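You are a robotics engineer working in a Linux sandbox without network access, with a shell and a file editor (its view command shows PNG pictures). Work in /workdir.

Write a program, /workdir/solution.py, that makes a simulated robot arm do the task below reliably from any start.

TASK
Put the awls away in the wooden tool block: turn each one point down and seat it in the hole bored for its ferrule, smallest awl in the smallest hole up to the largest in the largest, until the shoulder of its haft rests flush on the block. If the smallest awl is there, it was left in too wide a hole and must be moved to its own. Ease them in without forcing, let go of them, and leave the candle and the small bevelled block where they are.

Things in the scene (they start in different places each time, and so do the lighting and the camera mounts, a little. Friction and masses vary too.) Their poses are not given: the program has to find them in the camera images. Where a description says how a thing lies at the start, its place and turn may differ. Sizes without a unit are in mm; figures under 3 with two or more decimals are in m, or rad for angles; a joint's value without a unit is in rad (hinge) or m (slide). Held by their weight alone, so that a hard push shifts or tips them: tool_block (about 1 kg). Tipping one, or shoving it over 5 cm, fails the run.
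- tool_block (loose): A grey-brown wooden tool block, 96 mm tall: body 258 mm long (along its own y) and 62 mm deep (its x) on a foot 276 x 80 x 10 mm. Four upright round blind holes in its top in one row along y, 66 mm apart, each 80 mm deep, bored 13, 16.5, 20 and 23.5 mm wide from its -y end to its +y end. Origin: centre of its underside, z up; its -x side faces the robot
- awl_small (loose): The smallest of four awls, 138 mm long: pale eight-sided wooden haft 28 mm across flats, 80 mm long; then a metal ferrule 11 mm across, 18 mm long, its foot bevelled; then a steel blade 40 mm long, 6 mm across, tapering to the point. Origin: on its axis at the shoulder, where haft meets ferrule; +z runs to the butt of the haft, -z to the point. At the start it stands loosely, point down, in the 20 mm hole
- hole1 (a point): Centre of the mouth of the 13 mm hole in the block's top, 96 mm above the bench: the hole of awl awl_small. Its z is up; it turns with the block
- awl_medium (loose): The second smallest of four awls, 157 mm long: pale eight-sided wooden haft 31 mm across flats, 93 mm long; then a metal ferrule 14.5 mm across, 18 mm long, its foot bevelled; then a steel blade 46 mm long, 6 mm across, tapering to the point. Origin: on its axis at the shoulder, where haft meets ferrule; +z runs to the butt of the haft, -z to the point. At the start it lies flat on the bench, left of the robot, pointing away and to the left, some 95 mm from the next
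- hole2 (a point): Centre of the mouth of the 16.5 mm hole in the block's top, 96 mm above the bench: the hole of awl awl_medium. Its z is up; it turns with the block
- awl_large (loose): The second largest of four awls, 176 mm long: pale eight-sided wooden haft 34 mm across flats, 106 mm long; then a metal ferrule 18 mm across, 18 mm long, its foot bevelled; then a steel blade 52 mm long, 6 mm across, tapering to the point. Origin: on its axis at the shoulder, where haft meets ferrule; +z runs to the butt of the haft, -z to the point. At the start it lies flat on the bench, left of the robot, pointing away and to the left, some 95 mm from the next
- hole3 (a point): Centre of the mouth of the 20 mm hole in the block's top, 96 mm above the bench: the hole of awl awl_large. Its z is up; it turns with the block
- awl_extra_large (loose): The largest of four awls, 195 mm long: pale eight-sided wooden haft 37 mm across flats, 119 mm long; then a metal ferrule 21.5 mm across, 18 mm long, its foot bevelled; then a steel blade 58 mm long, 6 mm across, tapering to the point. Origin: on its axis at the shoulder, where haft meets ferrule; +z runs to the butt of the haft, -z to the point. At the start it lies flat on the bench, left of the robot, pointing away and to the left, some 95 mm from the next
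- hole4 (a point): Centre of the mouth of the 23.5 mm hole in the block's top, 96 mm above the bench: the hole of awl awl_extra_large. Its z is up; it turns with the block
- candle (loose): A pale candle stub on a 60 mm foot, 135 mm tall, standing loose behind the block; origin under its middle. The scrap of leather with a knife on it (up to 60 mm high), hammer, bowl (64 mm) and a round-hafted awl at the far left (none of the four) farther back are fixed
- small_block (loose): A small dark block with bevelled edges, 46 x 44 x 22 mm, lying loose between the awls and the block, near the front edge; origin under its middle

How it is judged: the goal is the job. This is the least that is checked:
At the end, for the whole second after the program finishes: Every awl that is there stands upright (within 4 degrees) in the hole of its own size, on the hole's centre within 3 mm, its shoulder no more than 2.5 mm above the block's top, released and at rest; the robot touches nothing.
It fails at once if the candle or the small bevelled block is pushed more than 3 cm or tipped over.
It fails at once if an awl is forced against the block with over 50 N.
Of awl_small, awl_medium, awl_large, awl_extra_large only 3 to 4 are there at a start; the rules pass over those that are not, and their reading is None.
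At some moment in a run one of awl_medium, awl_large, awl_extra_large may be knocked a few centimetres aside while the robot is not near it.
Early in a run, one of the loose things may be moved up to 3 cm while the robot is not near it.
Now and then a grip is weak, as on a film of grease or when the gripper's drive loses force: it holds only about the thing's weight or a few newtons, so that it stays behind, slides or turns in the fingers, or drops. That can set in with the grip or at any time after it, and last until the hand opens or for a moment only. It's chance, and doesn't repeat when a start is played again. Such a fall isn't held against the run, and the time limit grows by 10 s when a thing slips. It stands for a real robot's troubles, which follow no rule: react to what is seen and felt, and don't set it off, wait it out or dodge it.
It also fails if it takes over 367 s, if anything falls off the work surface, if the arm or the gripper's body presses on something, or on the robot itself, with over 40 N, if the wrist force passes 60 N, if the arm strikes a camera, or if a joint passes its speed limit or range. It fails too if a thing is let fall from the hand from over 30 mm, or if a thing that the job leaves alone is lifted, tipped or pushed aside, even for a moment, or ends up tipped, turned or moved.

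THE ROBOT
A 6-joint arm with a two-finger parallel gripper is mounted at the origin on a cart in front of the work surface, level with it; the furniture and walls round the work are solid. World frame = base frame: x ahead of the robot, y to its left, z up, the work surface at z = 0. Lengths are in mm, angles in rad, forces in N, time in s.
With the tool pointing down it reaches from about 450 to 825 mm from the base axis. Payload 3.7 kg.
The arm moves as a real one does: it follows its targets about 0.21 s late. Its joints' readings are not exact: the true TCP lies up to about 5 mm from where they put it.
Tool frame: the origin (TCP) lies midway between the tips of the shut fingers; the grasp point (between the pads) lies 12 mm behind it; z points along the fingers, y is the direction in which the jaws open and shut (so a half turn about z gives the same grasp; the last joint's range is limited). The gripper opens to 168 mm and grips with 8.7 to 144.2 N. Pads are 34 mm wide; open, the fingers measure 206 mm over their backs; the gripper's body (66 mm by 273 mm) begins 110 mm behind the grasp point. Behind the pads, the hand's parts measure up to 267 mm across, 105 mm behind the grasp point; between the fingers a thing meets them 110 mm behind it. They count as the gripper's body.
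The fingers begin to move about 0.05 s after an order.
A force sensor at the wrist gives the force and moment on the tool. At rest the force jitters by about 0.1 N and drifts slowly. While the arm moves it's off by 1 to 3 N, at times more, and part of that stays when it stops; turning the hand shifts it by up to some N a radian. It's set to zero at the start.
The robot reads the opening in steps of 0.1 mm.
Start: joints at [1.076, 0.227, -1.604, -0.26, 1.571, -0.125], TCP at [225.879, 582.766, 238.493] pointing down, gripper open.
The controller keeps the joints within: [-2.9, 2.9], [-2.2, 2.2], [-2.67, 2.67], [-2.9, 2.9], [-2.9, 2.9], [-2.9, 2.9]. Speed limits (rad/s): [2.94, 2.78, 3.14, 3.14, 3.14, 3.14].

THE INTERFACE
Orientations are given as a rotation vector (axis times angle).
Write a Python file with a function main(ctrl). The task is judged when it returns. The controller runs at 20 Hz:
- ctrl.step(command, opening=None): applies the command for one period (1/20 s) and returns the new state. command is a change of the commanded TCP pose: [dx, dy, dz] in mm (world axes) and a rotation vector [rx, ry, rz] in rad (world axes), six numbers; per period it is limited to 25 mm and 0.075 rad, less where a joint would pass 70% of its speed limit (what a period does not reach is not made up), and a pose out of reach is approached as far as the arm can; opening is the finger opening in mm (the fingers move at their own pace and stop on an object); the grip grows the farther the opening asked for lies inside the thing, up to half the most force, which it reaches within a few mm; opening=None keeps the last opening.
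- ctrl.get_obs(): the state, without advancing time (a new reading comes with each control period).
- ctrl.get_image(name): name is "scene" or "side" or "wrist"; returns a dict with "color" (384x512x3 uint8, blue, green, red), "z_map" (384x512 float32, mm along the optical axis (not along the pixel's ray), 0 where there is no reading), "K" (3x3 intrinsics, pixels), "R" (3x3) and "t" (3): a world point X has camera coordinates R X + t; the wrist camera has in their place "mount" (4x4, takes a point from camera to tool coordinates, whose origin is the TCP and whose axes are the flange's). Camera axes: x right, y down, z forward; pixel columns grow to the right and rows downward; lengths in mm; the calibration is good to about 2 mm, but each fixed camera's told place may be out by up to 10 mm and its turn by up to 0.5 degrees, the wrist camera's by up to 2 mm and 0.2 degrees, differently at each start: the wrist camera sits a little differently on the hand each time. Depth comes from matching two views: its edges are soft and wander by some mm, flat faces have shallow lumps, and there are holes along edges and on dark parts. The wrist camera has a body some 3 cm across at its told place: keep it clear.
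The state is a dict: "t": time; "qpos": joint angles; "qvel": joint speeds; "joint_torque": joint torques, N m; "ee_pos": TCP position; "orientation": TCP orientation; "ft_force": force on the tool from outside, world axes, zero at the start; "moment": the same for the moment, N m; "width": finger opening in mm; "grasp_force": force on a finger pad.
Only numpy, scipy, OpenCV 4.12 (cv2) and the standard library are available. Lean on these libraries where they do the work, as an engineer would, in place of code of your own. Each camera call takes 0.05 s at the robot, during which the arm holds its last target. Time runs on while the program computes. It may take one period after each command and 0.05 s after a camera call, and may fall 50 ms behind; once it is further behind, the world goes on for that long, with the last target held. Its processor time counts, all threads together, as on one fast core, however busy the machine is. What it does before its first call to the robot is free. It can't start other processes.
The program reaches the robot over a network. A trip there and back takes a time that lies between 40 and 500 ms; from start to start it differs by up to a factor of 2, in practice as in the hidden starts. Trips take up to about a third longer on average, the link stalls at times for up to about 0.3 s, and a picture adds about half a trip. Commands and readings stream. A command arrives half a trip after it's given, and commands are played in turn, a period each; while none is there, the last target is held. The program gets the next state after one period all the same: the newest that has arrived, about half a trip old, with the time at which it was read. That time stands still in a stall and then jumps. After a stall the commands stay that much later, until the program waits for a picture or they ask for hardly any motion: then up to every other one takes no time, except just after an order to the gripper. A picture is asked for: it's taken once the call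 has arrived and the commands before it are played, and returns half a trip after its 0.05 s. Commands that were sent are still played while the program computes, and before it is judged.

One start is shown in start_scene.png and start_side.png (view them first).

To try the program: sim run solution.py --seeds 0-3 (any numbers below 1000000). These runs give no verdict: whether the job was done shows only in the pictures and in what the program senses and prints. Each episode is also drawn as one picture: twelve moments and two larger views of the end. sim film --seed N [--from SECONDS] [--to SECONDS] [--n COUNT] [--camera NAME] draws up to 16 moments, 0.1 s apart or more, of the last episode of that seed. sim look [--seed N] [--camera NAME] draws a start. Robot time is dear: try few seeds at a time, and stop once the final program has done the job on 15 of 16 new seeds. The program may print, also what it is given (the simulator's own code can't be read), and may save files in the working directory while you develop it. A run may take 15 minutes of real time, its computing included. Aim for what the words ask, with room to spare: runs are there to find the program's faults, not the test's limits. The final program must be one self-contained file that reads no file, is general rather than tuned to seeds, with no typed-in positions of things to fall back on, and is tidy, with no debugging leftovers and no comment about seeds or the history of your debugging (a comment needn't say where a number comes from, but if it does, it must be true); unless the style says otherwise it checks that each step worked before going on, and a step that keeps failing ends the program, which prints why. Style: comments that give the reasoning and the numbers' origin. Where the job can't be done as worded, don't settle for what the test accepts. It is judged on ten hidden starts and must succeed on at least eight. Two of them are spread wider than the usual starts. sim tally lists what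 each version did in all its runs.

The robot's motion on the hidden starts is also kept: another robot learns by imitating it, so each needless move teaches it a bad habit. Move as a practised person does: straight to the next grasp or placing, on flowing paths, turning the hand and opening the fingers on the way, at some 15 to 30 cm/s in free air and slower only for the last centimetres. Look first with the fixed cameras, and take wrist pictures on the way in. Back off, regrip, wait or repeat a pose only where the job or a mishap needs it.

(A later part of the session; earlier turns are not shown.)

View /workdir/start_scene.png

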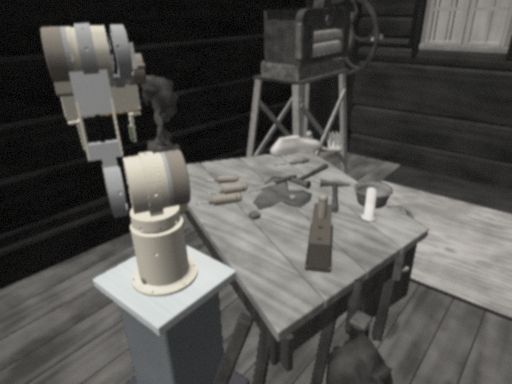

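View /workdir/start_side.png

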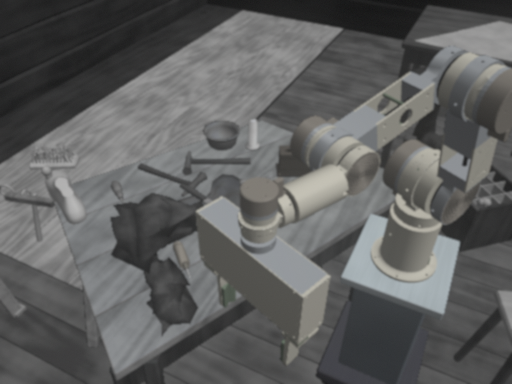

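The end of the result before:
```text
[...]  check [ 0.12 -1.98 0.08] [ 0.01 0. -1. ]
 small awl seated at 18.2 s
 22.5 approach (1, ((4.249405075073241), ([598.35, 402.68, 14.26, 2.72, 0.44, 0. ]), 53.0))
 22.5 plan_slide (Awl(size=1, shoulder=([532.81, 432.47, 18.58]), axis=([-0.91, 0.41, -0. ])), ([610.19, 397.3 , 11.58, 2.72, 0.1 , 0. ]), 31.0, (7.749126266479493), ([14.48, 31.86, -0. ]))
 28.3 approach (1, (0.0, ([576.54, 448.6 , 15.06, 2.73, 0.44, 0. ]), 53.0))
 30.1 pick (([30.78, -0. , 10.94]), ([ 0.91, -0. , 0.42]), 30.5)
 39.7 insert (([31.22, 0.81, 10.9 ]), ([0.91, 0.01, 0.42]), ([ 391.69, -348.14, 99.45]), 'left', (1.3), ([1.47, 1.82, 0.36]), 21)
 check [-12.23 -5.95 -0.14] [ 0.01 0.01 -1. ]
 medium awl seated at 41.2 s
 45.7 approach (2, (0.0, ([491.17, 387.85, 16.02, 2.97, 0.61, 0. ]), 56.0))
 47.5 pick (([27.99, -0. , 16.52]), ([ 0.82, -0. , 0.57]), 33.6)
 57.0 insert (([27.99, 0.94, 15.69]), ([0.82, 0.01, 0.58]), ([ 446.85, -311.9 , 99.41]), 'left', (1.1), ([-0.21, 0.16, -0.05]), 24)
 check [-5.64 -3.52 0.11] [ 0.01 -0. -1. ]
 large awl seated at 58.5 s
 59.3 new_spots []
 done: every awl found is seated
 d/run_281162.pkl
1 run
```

```bash
cd /workdir && sim run solution.py --seeds 200-203 2>&1
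```

```text
seed 200: ran (61.47 s, 0.46 s of it while the program computed)
  peaks (forces smoothed over 0.04 s; joint_speed as a share of its limit): {'wrist_N': 5.96, 'joint_speed': 0.55}
  printed:
    small awl seated at 15.9 s
    medium awl seated at 30.5 s
    large awl seated at 46.3 s
    extra large awl seated at 60.1 s
    done: every awl found is seated
seed 201: ran (49.03 s, 0.45 s of it while the program computed)
  peaks (forces smoothed over 0.04 s; joint_speed as a share of its limit): {'wrist_N': 6.84, 'joint_speed': 0.52}
  printed:
    small awl seated at 17.1 s
    large awl seated at 32.5 s
    extra large awl seated at 47.0 s
    done: every awl found is seated
seed 202: ran (52.13 s, 0.38 s of it while the program computed)
  peaks (forces smoothed over 0.04 s; joint_speed as a share of its limit): {'wrist_N': 6.99, 'joint_speed': 0.43}
  printed:
    small awl seated at 17.8 s
    medium awl seated at 34.6 s
    large awl seated at 49.9 s
    done: every awl found is seated
seed 203: ran (67.11 s, 0.6 s of it while the program computed)
  peaks (forces smoothed over 0.04 s; joint_speed as a share of its limit): {'wrist_N': 6.65, 'joint_speed': 0.48}
  printed:
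    small awl seated at 18.4 s
    medium awl seated at 34.1 s
    large awl seated at 49.8 s
    extra large awl seated at 65.7 s
    done: every awl found is seated
seed 200 drawn, picture: /workdir/pics/film_44_200.png
seed 201 drawn, picture: /workdir/pics/film_44_201.png
seed 202 drawn, picture: /workdir/pics/film_44_202.png
seed 203 drawn, picture: /workdir/pics/film_44_203.png
4 run
```

View /workdir/pics/film_44_201.png

View /workdir/pics/film_44_202.png

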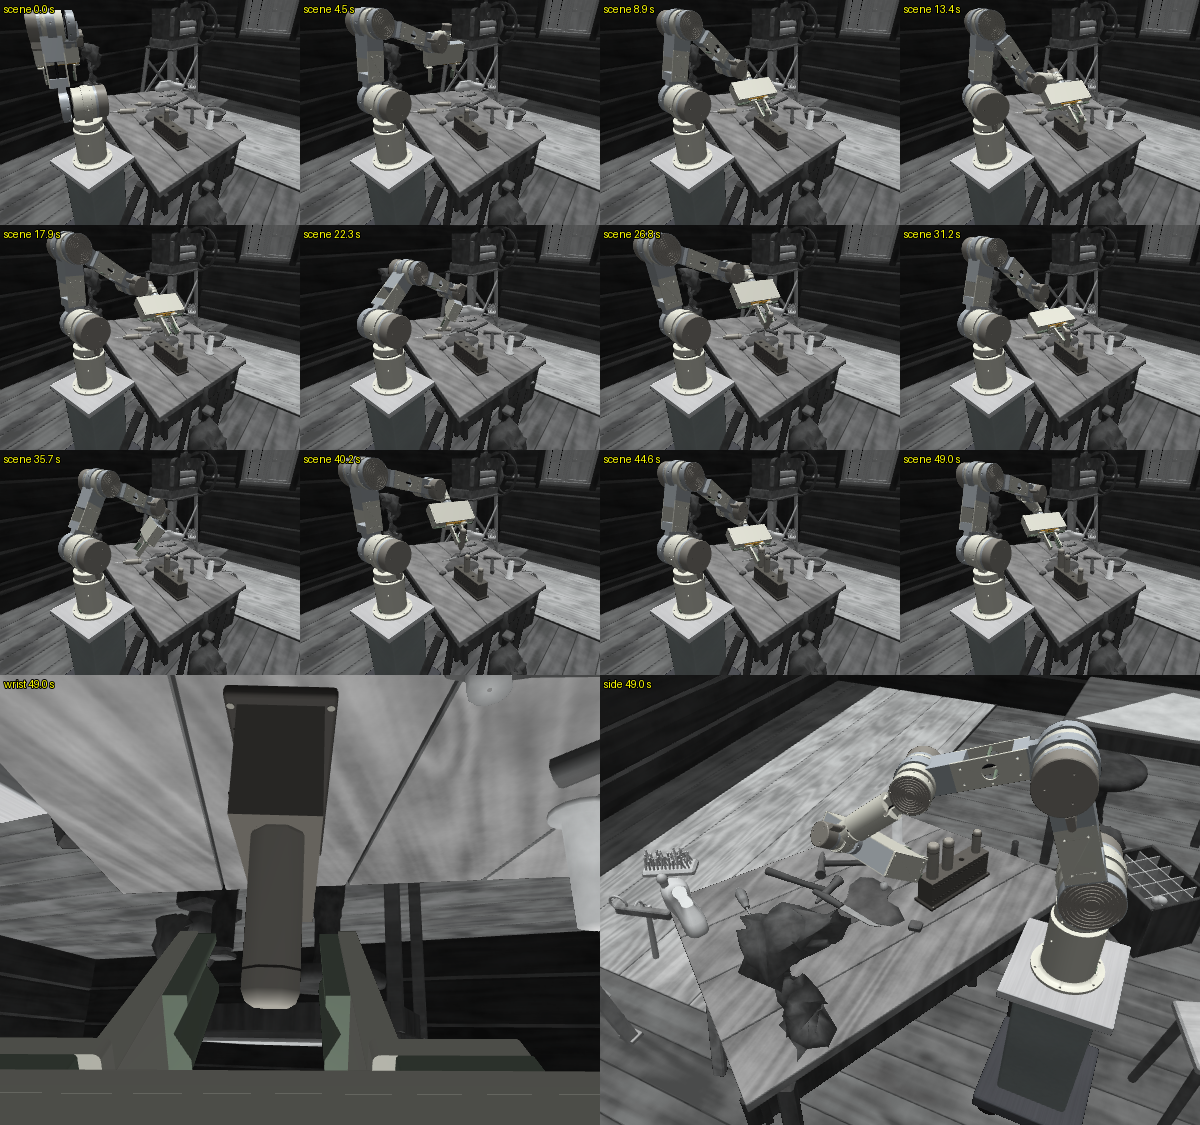

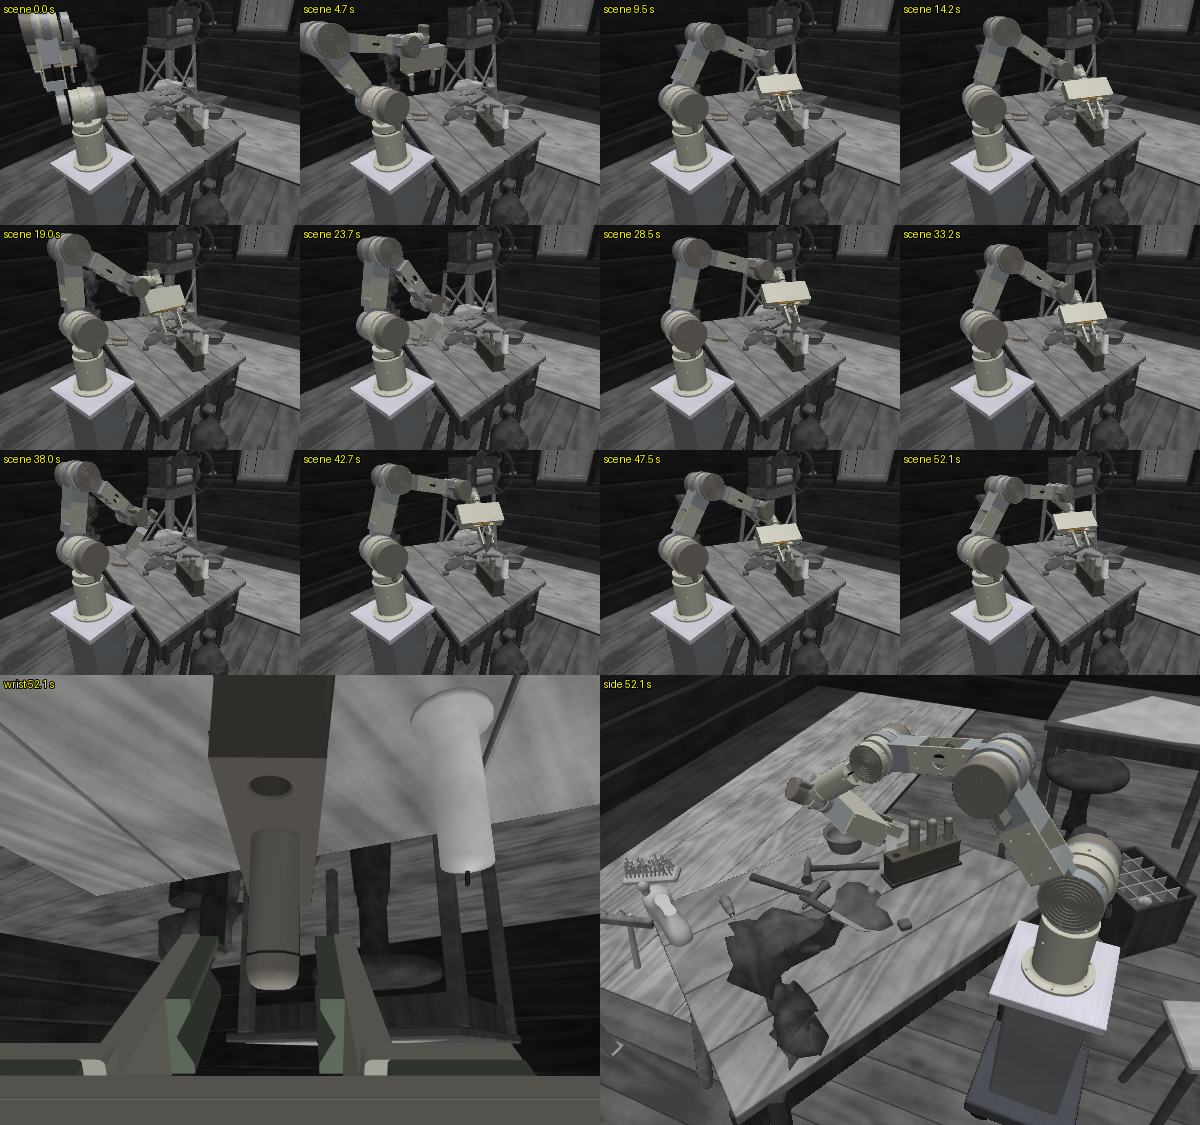

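```bash
cd /workdir && sim run solution.py --seeds 204-209 2>&1
```

```text
seed 204: ran (48.66 s, 0.48 s of it while the program computed)
  peaks (forces smoothed over 0.04 s; joint_speed as a share of its limit): {'wrist_N': 6.36, 'joint_speed': 0.45}
  printed:
    small awl seated at 16.7 s
    medium awl seated at 31.9 s
    extra large awl seated at 46.7 s
    done: every awl found is seated
seed 205: ran (48.02 s, 0.38 s of it while the program computed)
  peaks (forces smoothed over 0.04 s; joint_speed as a share of its limit): {'wrist_N': 6.71, 'joint_speed': 0.51}
  printed:
    small awl seated at 16.3 s
    medium awl seated at 30.8 s
    extra large awl seated at 46.0 s
    done: every awl found is seated
seed 206: ran (49.83 s, 0.38 s of it while the program computed)
  peaks (forces smoothed over 0.04 s; joint_speed as a share of its limit): {'wrist_N': 6.0, 'joint_speed': 0.55}
  printed:
    small awl seated at 17.1 s
    medium awl seated at 32.3 s
    extra large awl seated at 47.8 s
    done: every awl found is seated
seed 207: ran (65.11 s, 0.54 s of it while the program computed)
  peaks (forces smoothed over 0.04 s; joint_speed as a share of its limit): {'wrist_N': 6.59, 'joint_speed': 0.5}
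  printed:
    small awl seated at 17.7 s
    medium awl seated at 32.8 s
    large awl seated at 48.7 s
    extra large awl seated at 63.7 s
    done: every awl found is seated
seed 208: ran (46.41 s, 0.28 s of it while the program computed)
  peaks (forces smoothed over 0.04 s; joint_speed as a share of its limit): {'wrist_N': 5.68, 'joint_speed': 0.55}
  printed:
    small awl seated at 15.7 s
    large awl seated at 30.9 s
    extra large awl seated at 44.6 s
    done: every awl found is seated
seed 209: ran (66.32 s, 0.5 s of it while the program computed)
  peaks (forces smoothed over 0.04 s; joint_speed as a share of its limit): {'wrist_N': 6.5, 'joint_speed': 0.5}
  printed:
    small awl seated at 17.9 s
    medium awl seated at 34.2 s
    large awl seated at 49.7 s
    extra large awl seated at 64.9 s
    done: every awl found is seated
seed 204 drawn, picture: /workdir/pics/film_50_204.png
seed 205 drawn, picture: /workdir/pics/film_50_205.png
seed 206 drawn, picture: /workdir/pics/film_50_206.png
seed 207 drawn, picture: /workdir/pics/film_50_207.png
seed 208 drawn, picture: /workdir/pics/film_50_208.png
seed 209 drawn, picture: /workdir/pics/film_50_209.png
6 run
```

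```bash
cd /workdir && sim run solution.py --seeds 210-215 2>&1
```

```text
seed 210: ran (68.02 s, 0.47 s of it while the program computed)
  peaks (forces smoothed over 0.04 s; joint_speed as a share of its limit): {'wrist_N': 9.71, 'joint_speed': 0.54}
  printed:
    small awl seated at 16.1 s
    medium awl seated at 31.0 s
    large awl: the grip is weak
    large awl seated at 51.4 s
    extra large awl seated at 66.6 s
    done: every awl found is seated
seed 211: ran (50.93 s, 0.29 s of it while the program computed)
  peaks (forces smoothed over 0.04 s; joint_speed as a share of its limit): {'wrist_N': 6.51, 'joint_speed': 0.33}
  printed:
    small awl seated at 17.6 s
    medium awl seated at 32.9 s
    large awl seated at 48.8 s
    done: every awl found is seated
seed 212: ran (61.85 s, 0.72 s of it while the program computed)
  peaks (forces smoothed over 0.04 s; joint_speed as a share of its limit): {'wrist_N': 15.96, 'joint_speed': 0.51}
  printed:
    small awl seated at 16.4 s
    medium awl seated at 30.8 s
    large awl seated at 46.1 s
    extra large awl seated at 60.4 s
    done: every awl found is seated
seed 213: ran (63.86 s, 0.37 s of it while the program computed)
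  peaks (forces smoothed over 0.04 s; joint_speed as a share of its limit): {'wrist_N': 6.95, 'joint_speed': 0.5}
  printed:
    small awl seated at 15.9 s
    medium awl seated at 30.5 s
    large awl: the grip is weak
    large awl seated at 48.7 s
    extra large awl seated at 62.5 s
    done: every awl found is seated
seed 214: ran (48.58 s, 0.37 s of it while the program computed)
  peaks (forces smoothed over 0.04 s; joint_speed as a share of its limit): {'wrist_N': 12.16, 'joint_speed': 0.54}
  printed:
    small awl seated at 16.1 s
    large awl seated at 31.1 s
    extra large awl seated at 46.6 s
    done: every awl found is seated
seed 215: ran (51.62 s, 0.22 s of it while the program computed)
  peaks (forces smoothed over 0.04 s; joint_speed as a share of its limit): {'wrist_N': 7.33, 'joint_speed': 0.51}
  printed:
    small awl seated at 17.3 s
    large awl seated at 33.8 s
    extra large awl seated at 49.6 s
    done: every awl found is seated
seed 210 drawn, picture: /workdir/pics/film_56_210.png
seed 211 drawn, picture: /workdir/pics/film_56_211.png
seed 212 drawn, picture: /workdir/pics/film_56_212.png
seed 213 drawn, picture: /workdir/pics/film_56_213.png
seed 214 drawn, picture: /workdir/pics/film_56_214.png
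seed 215 drawn, picture: /workdir/pics/film_56_215.png
6 run
```

```bash
cd /workdir && python3 - <<'EOF'
import cv2,glob,numpy as np
for k,rng in enumerate((range(200,208),range(208,216))):
    T=[]
    for s in rng:
        im=cv2.imread(sorted(glob.glob(f'pics/film_*_{s}.png'))[-1])
        side=cv2.resize(im[760:1060,680:1080],(480,360),interpolation=cv2.INTER_CUBIC)
        sc=cv2.resize(im[450+70:450+190,900+90:900+260],(340,240),interpolation=cv2.INTER_CUBIC)
        w=cv2.resize(im[675:900,130:470],(181,120))
        col=np.vstack([sc,np.hstack([w,np.zeros((120,159,3),np.uint8)])])
        t=np.hstack([side,col]); t=np.clip(t*1.4,0,255).astype(np.uint8)
        cv2.putText(t,str(s),(5,22),0,.8,(0,255,255),2);T.append(t)
    cv2.imwrite(f'd/end{k}.png',np.vstack([np.hstack(T[i:i+2]) for i in range(0,8,2)]))
EOF
sim tally | tail -4
```

View /workdir/d/end0.png

View /workdir/d/end1.png

```text
version 13, dev2.py: 1 runs, on seeds 1; peak wrist force 10 N, highest fall 3 mm, largest shift of a thing to be left alone 4 mm
version 14, dev.py: 6 runs, on seeds 100-105; peak wrist force 18 N, highest fall 0 mm, largest shift of a thing to be left alone 0 mm
version 15, dev.py: 1 runs, on seeds 26; peak wrist force 13 N, highest fall 0 mm, largest shift of a thing to be left alone 0 mm
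version 16, solution.py as it stands: 16 runs, on seeds 200-215; peak wrist force 16 N, highest fall 0 mm, largest shift of a thing to be left alone 0 mm
```

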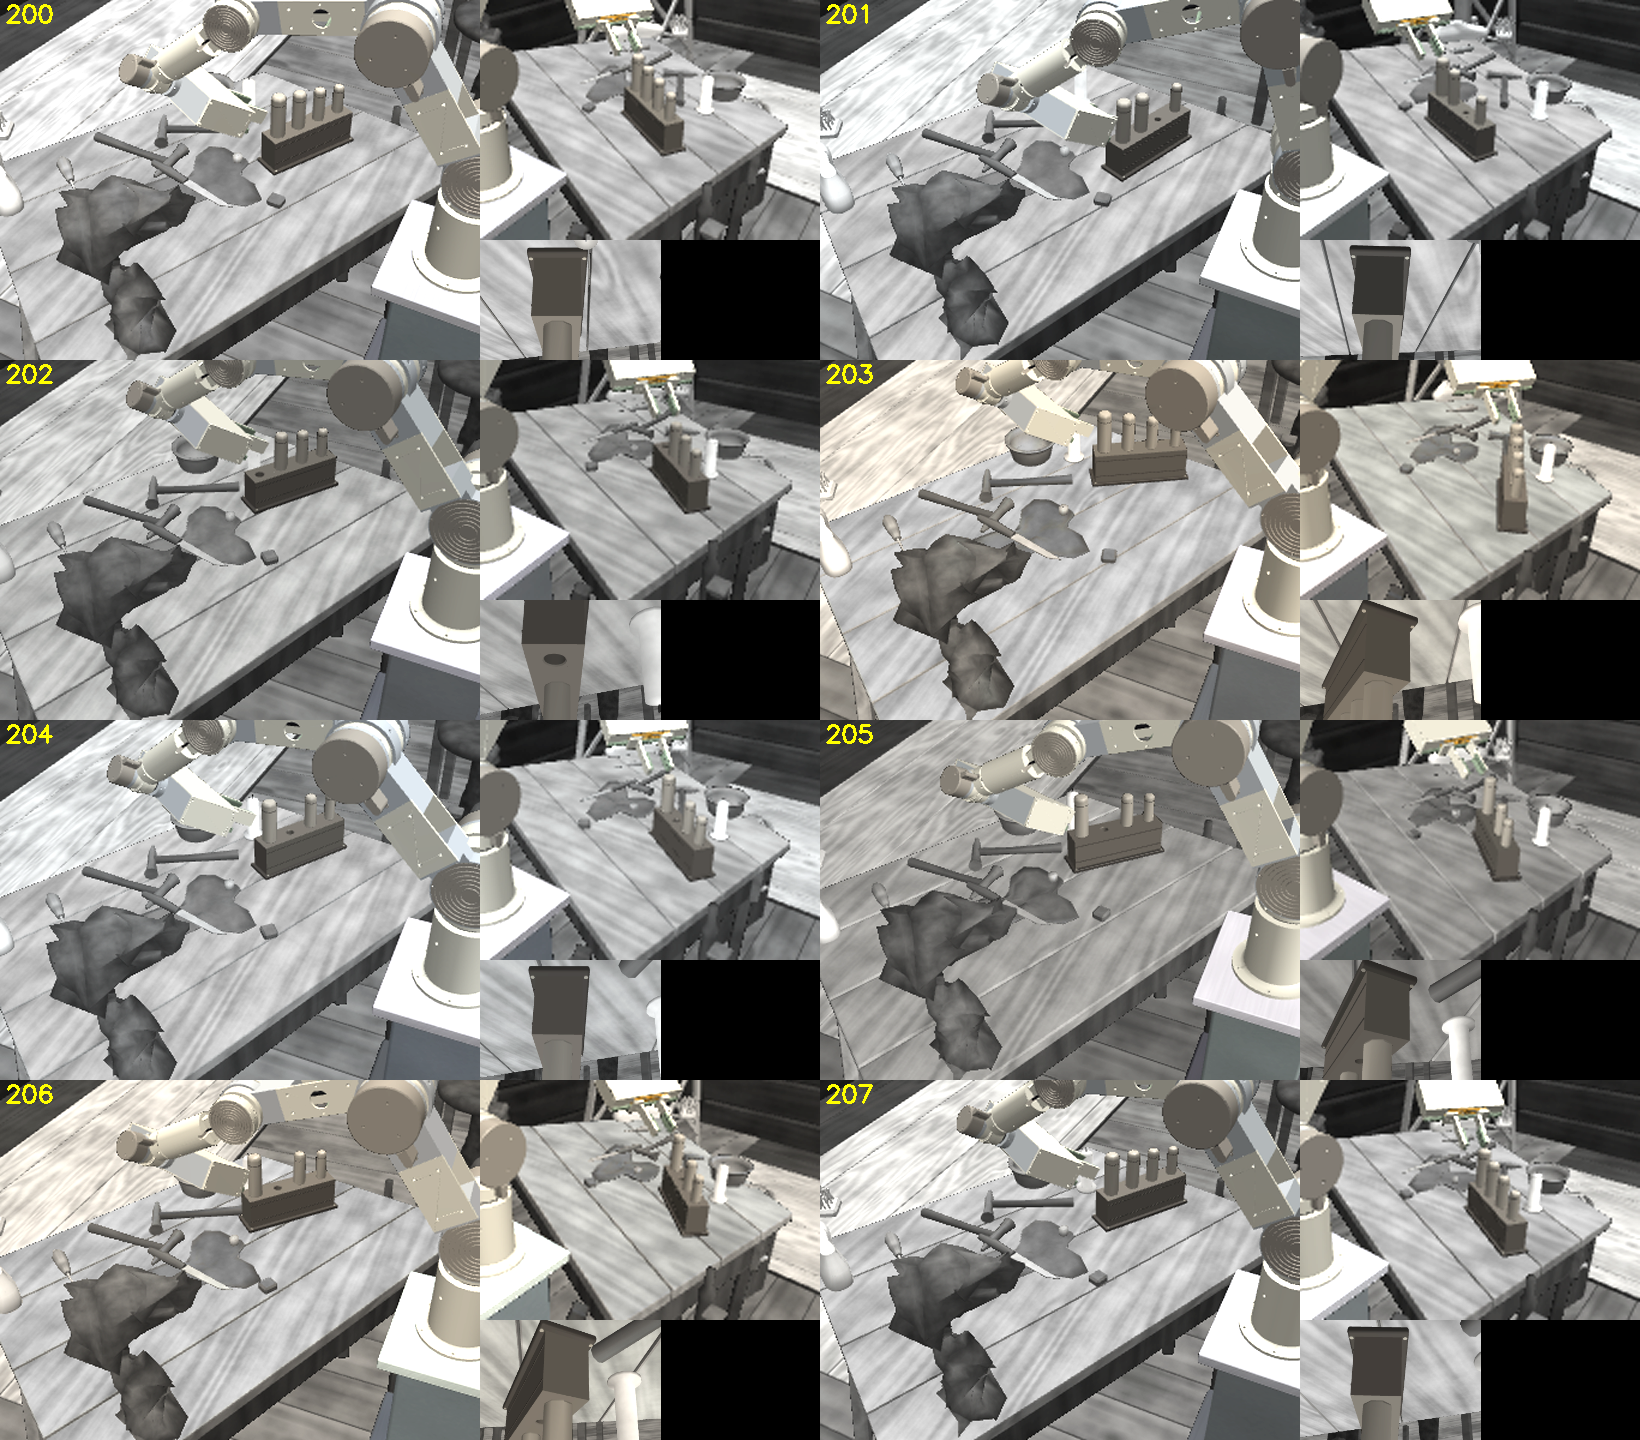

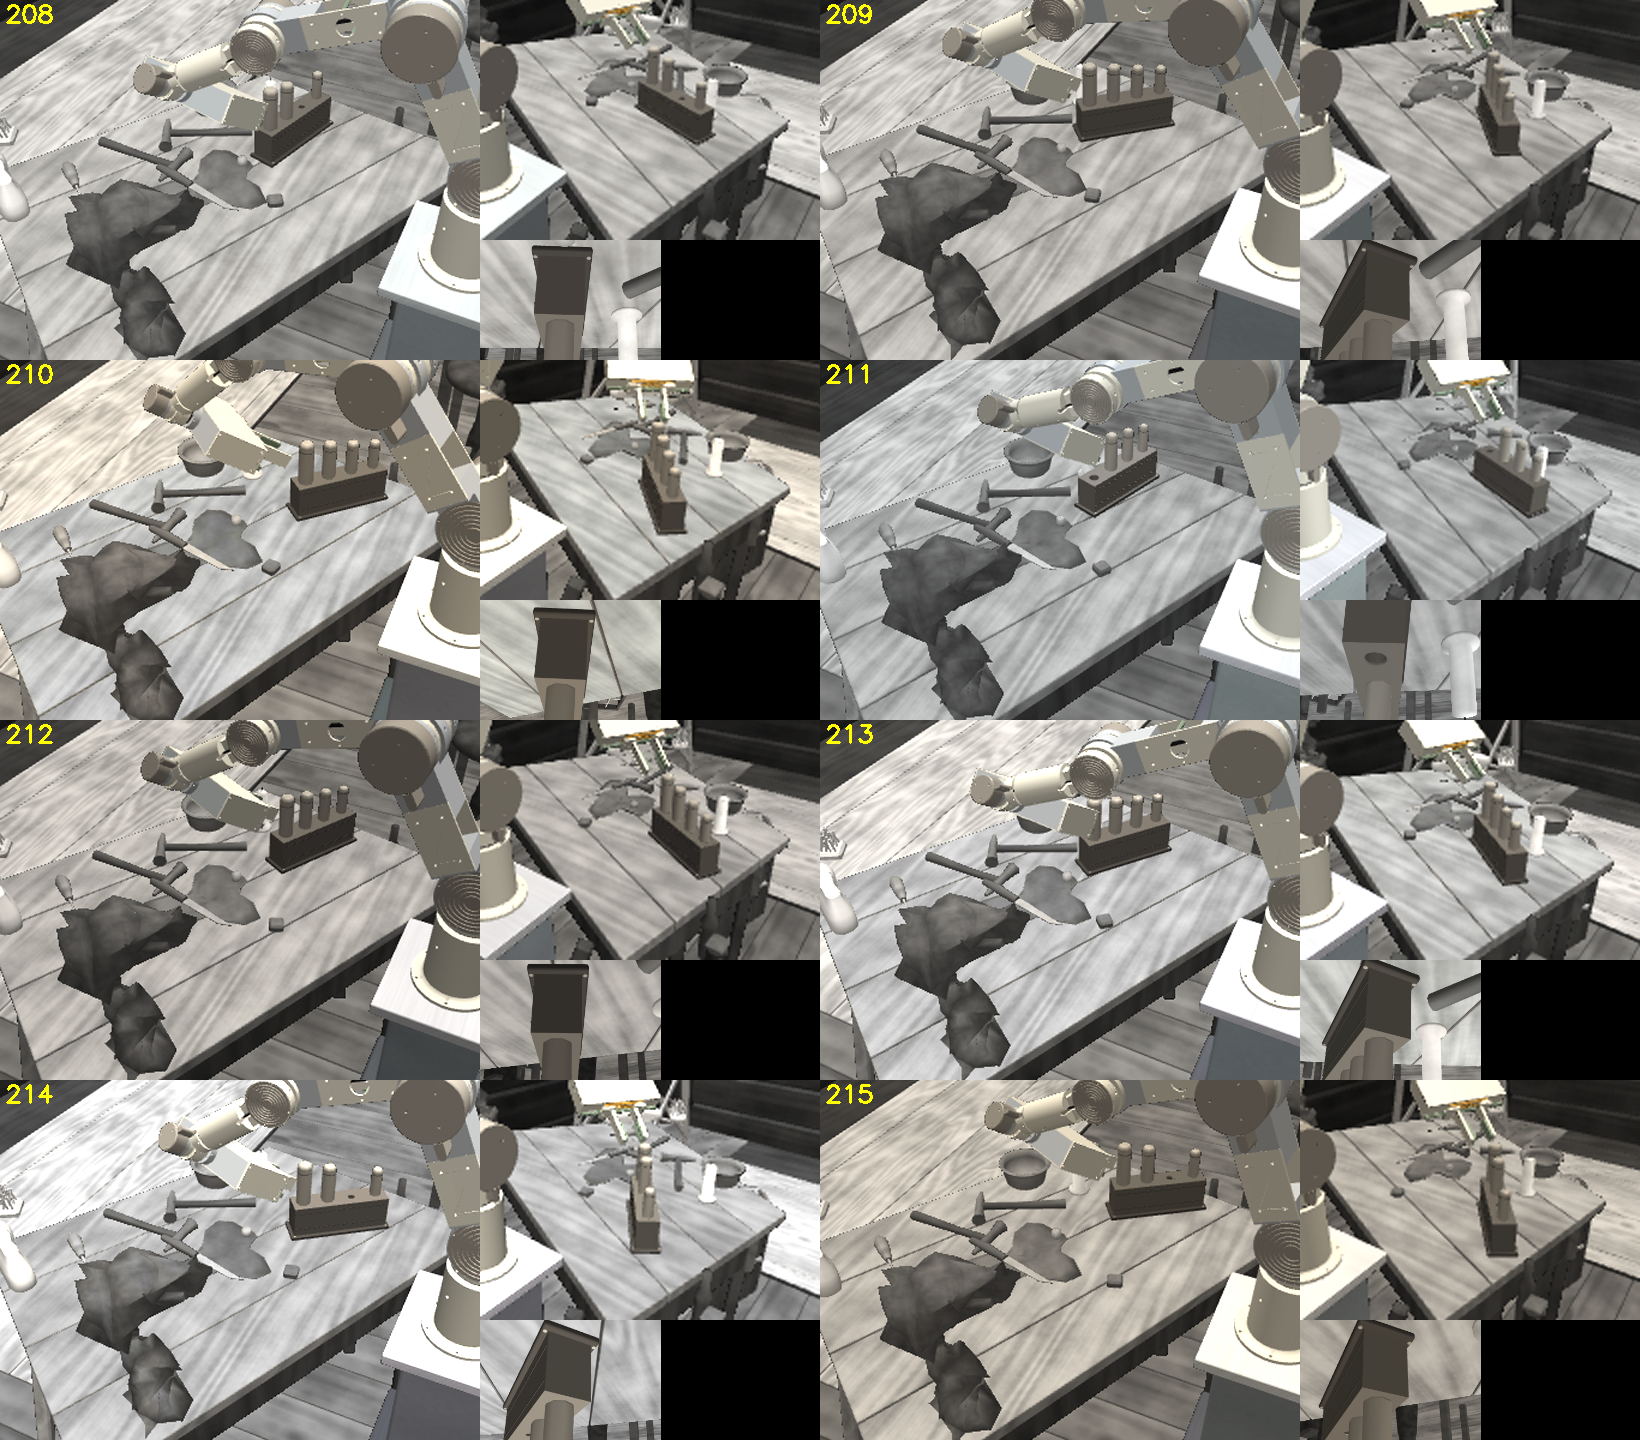

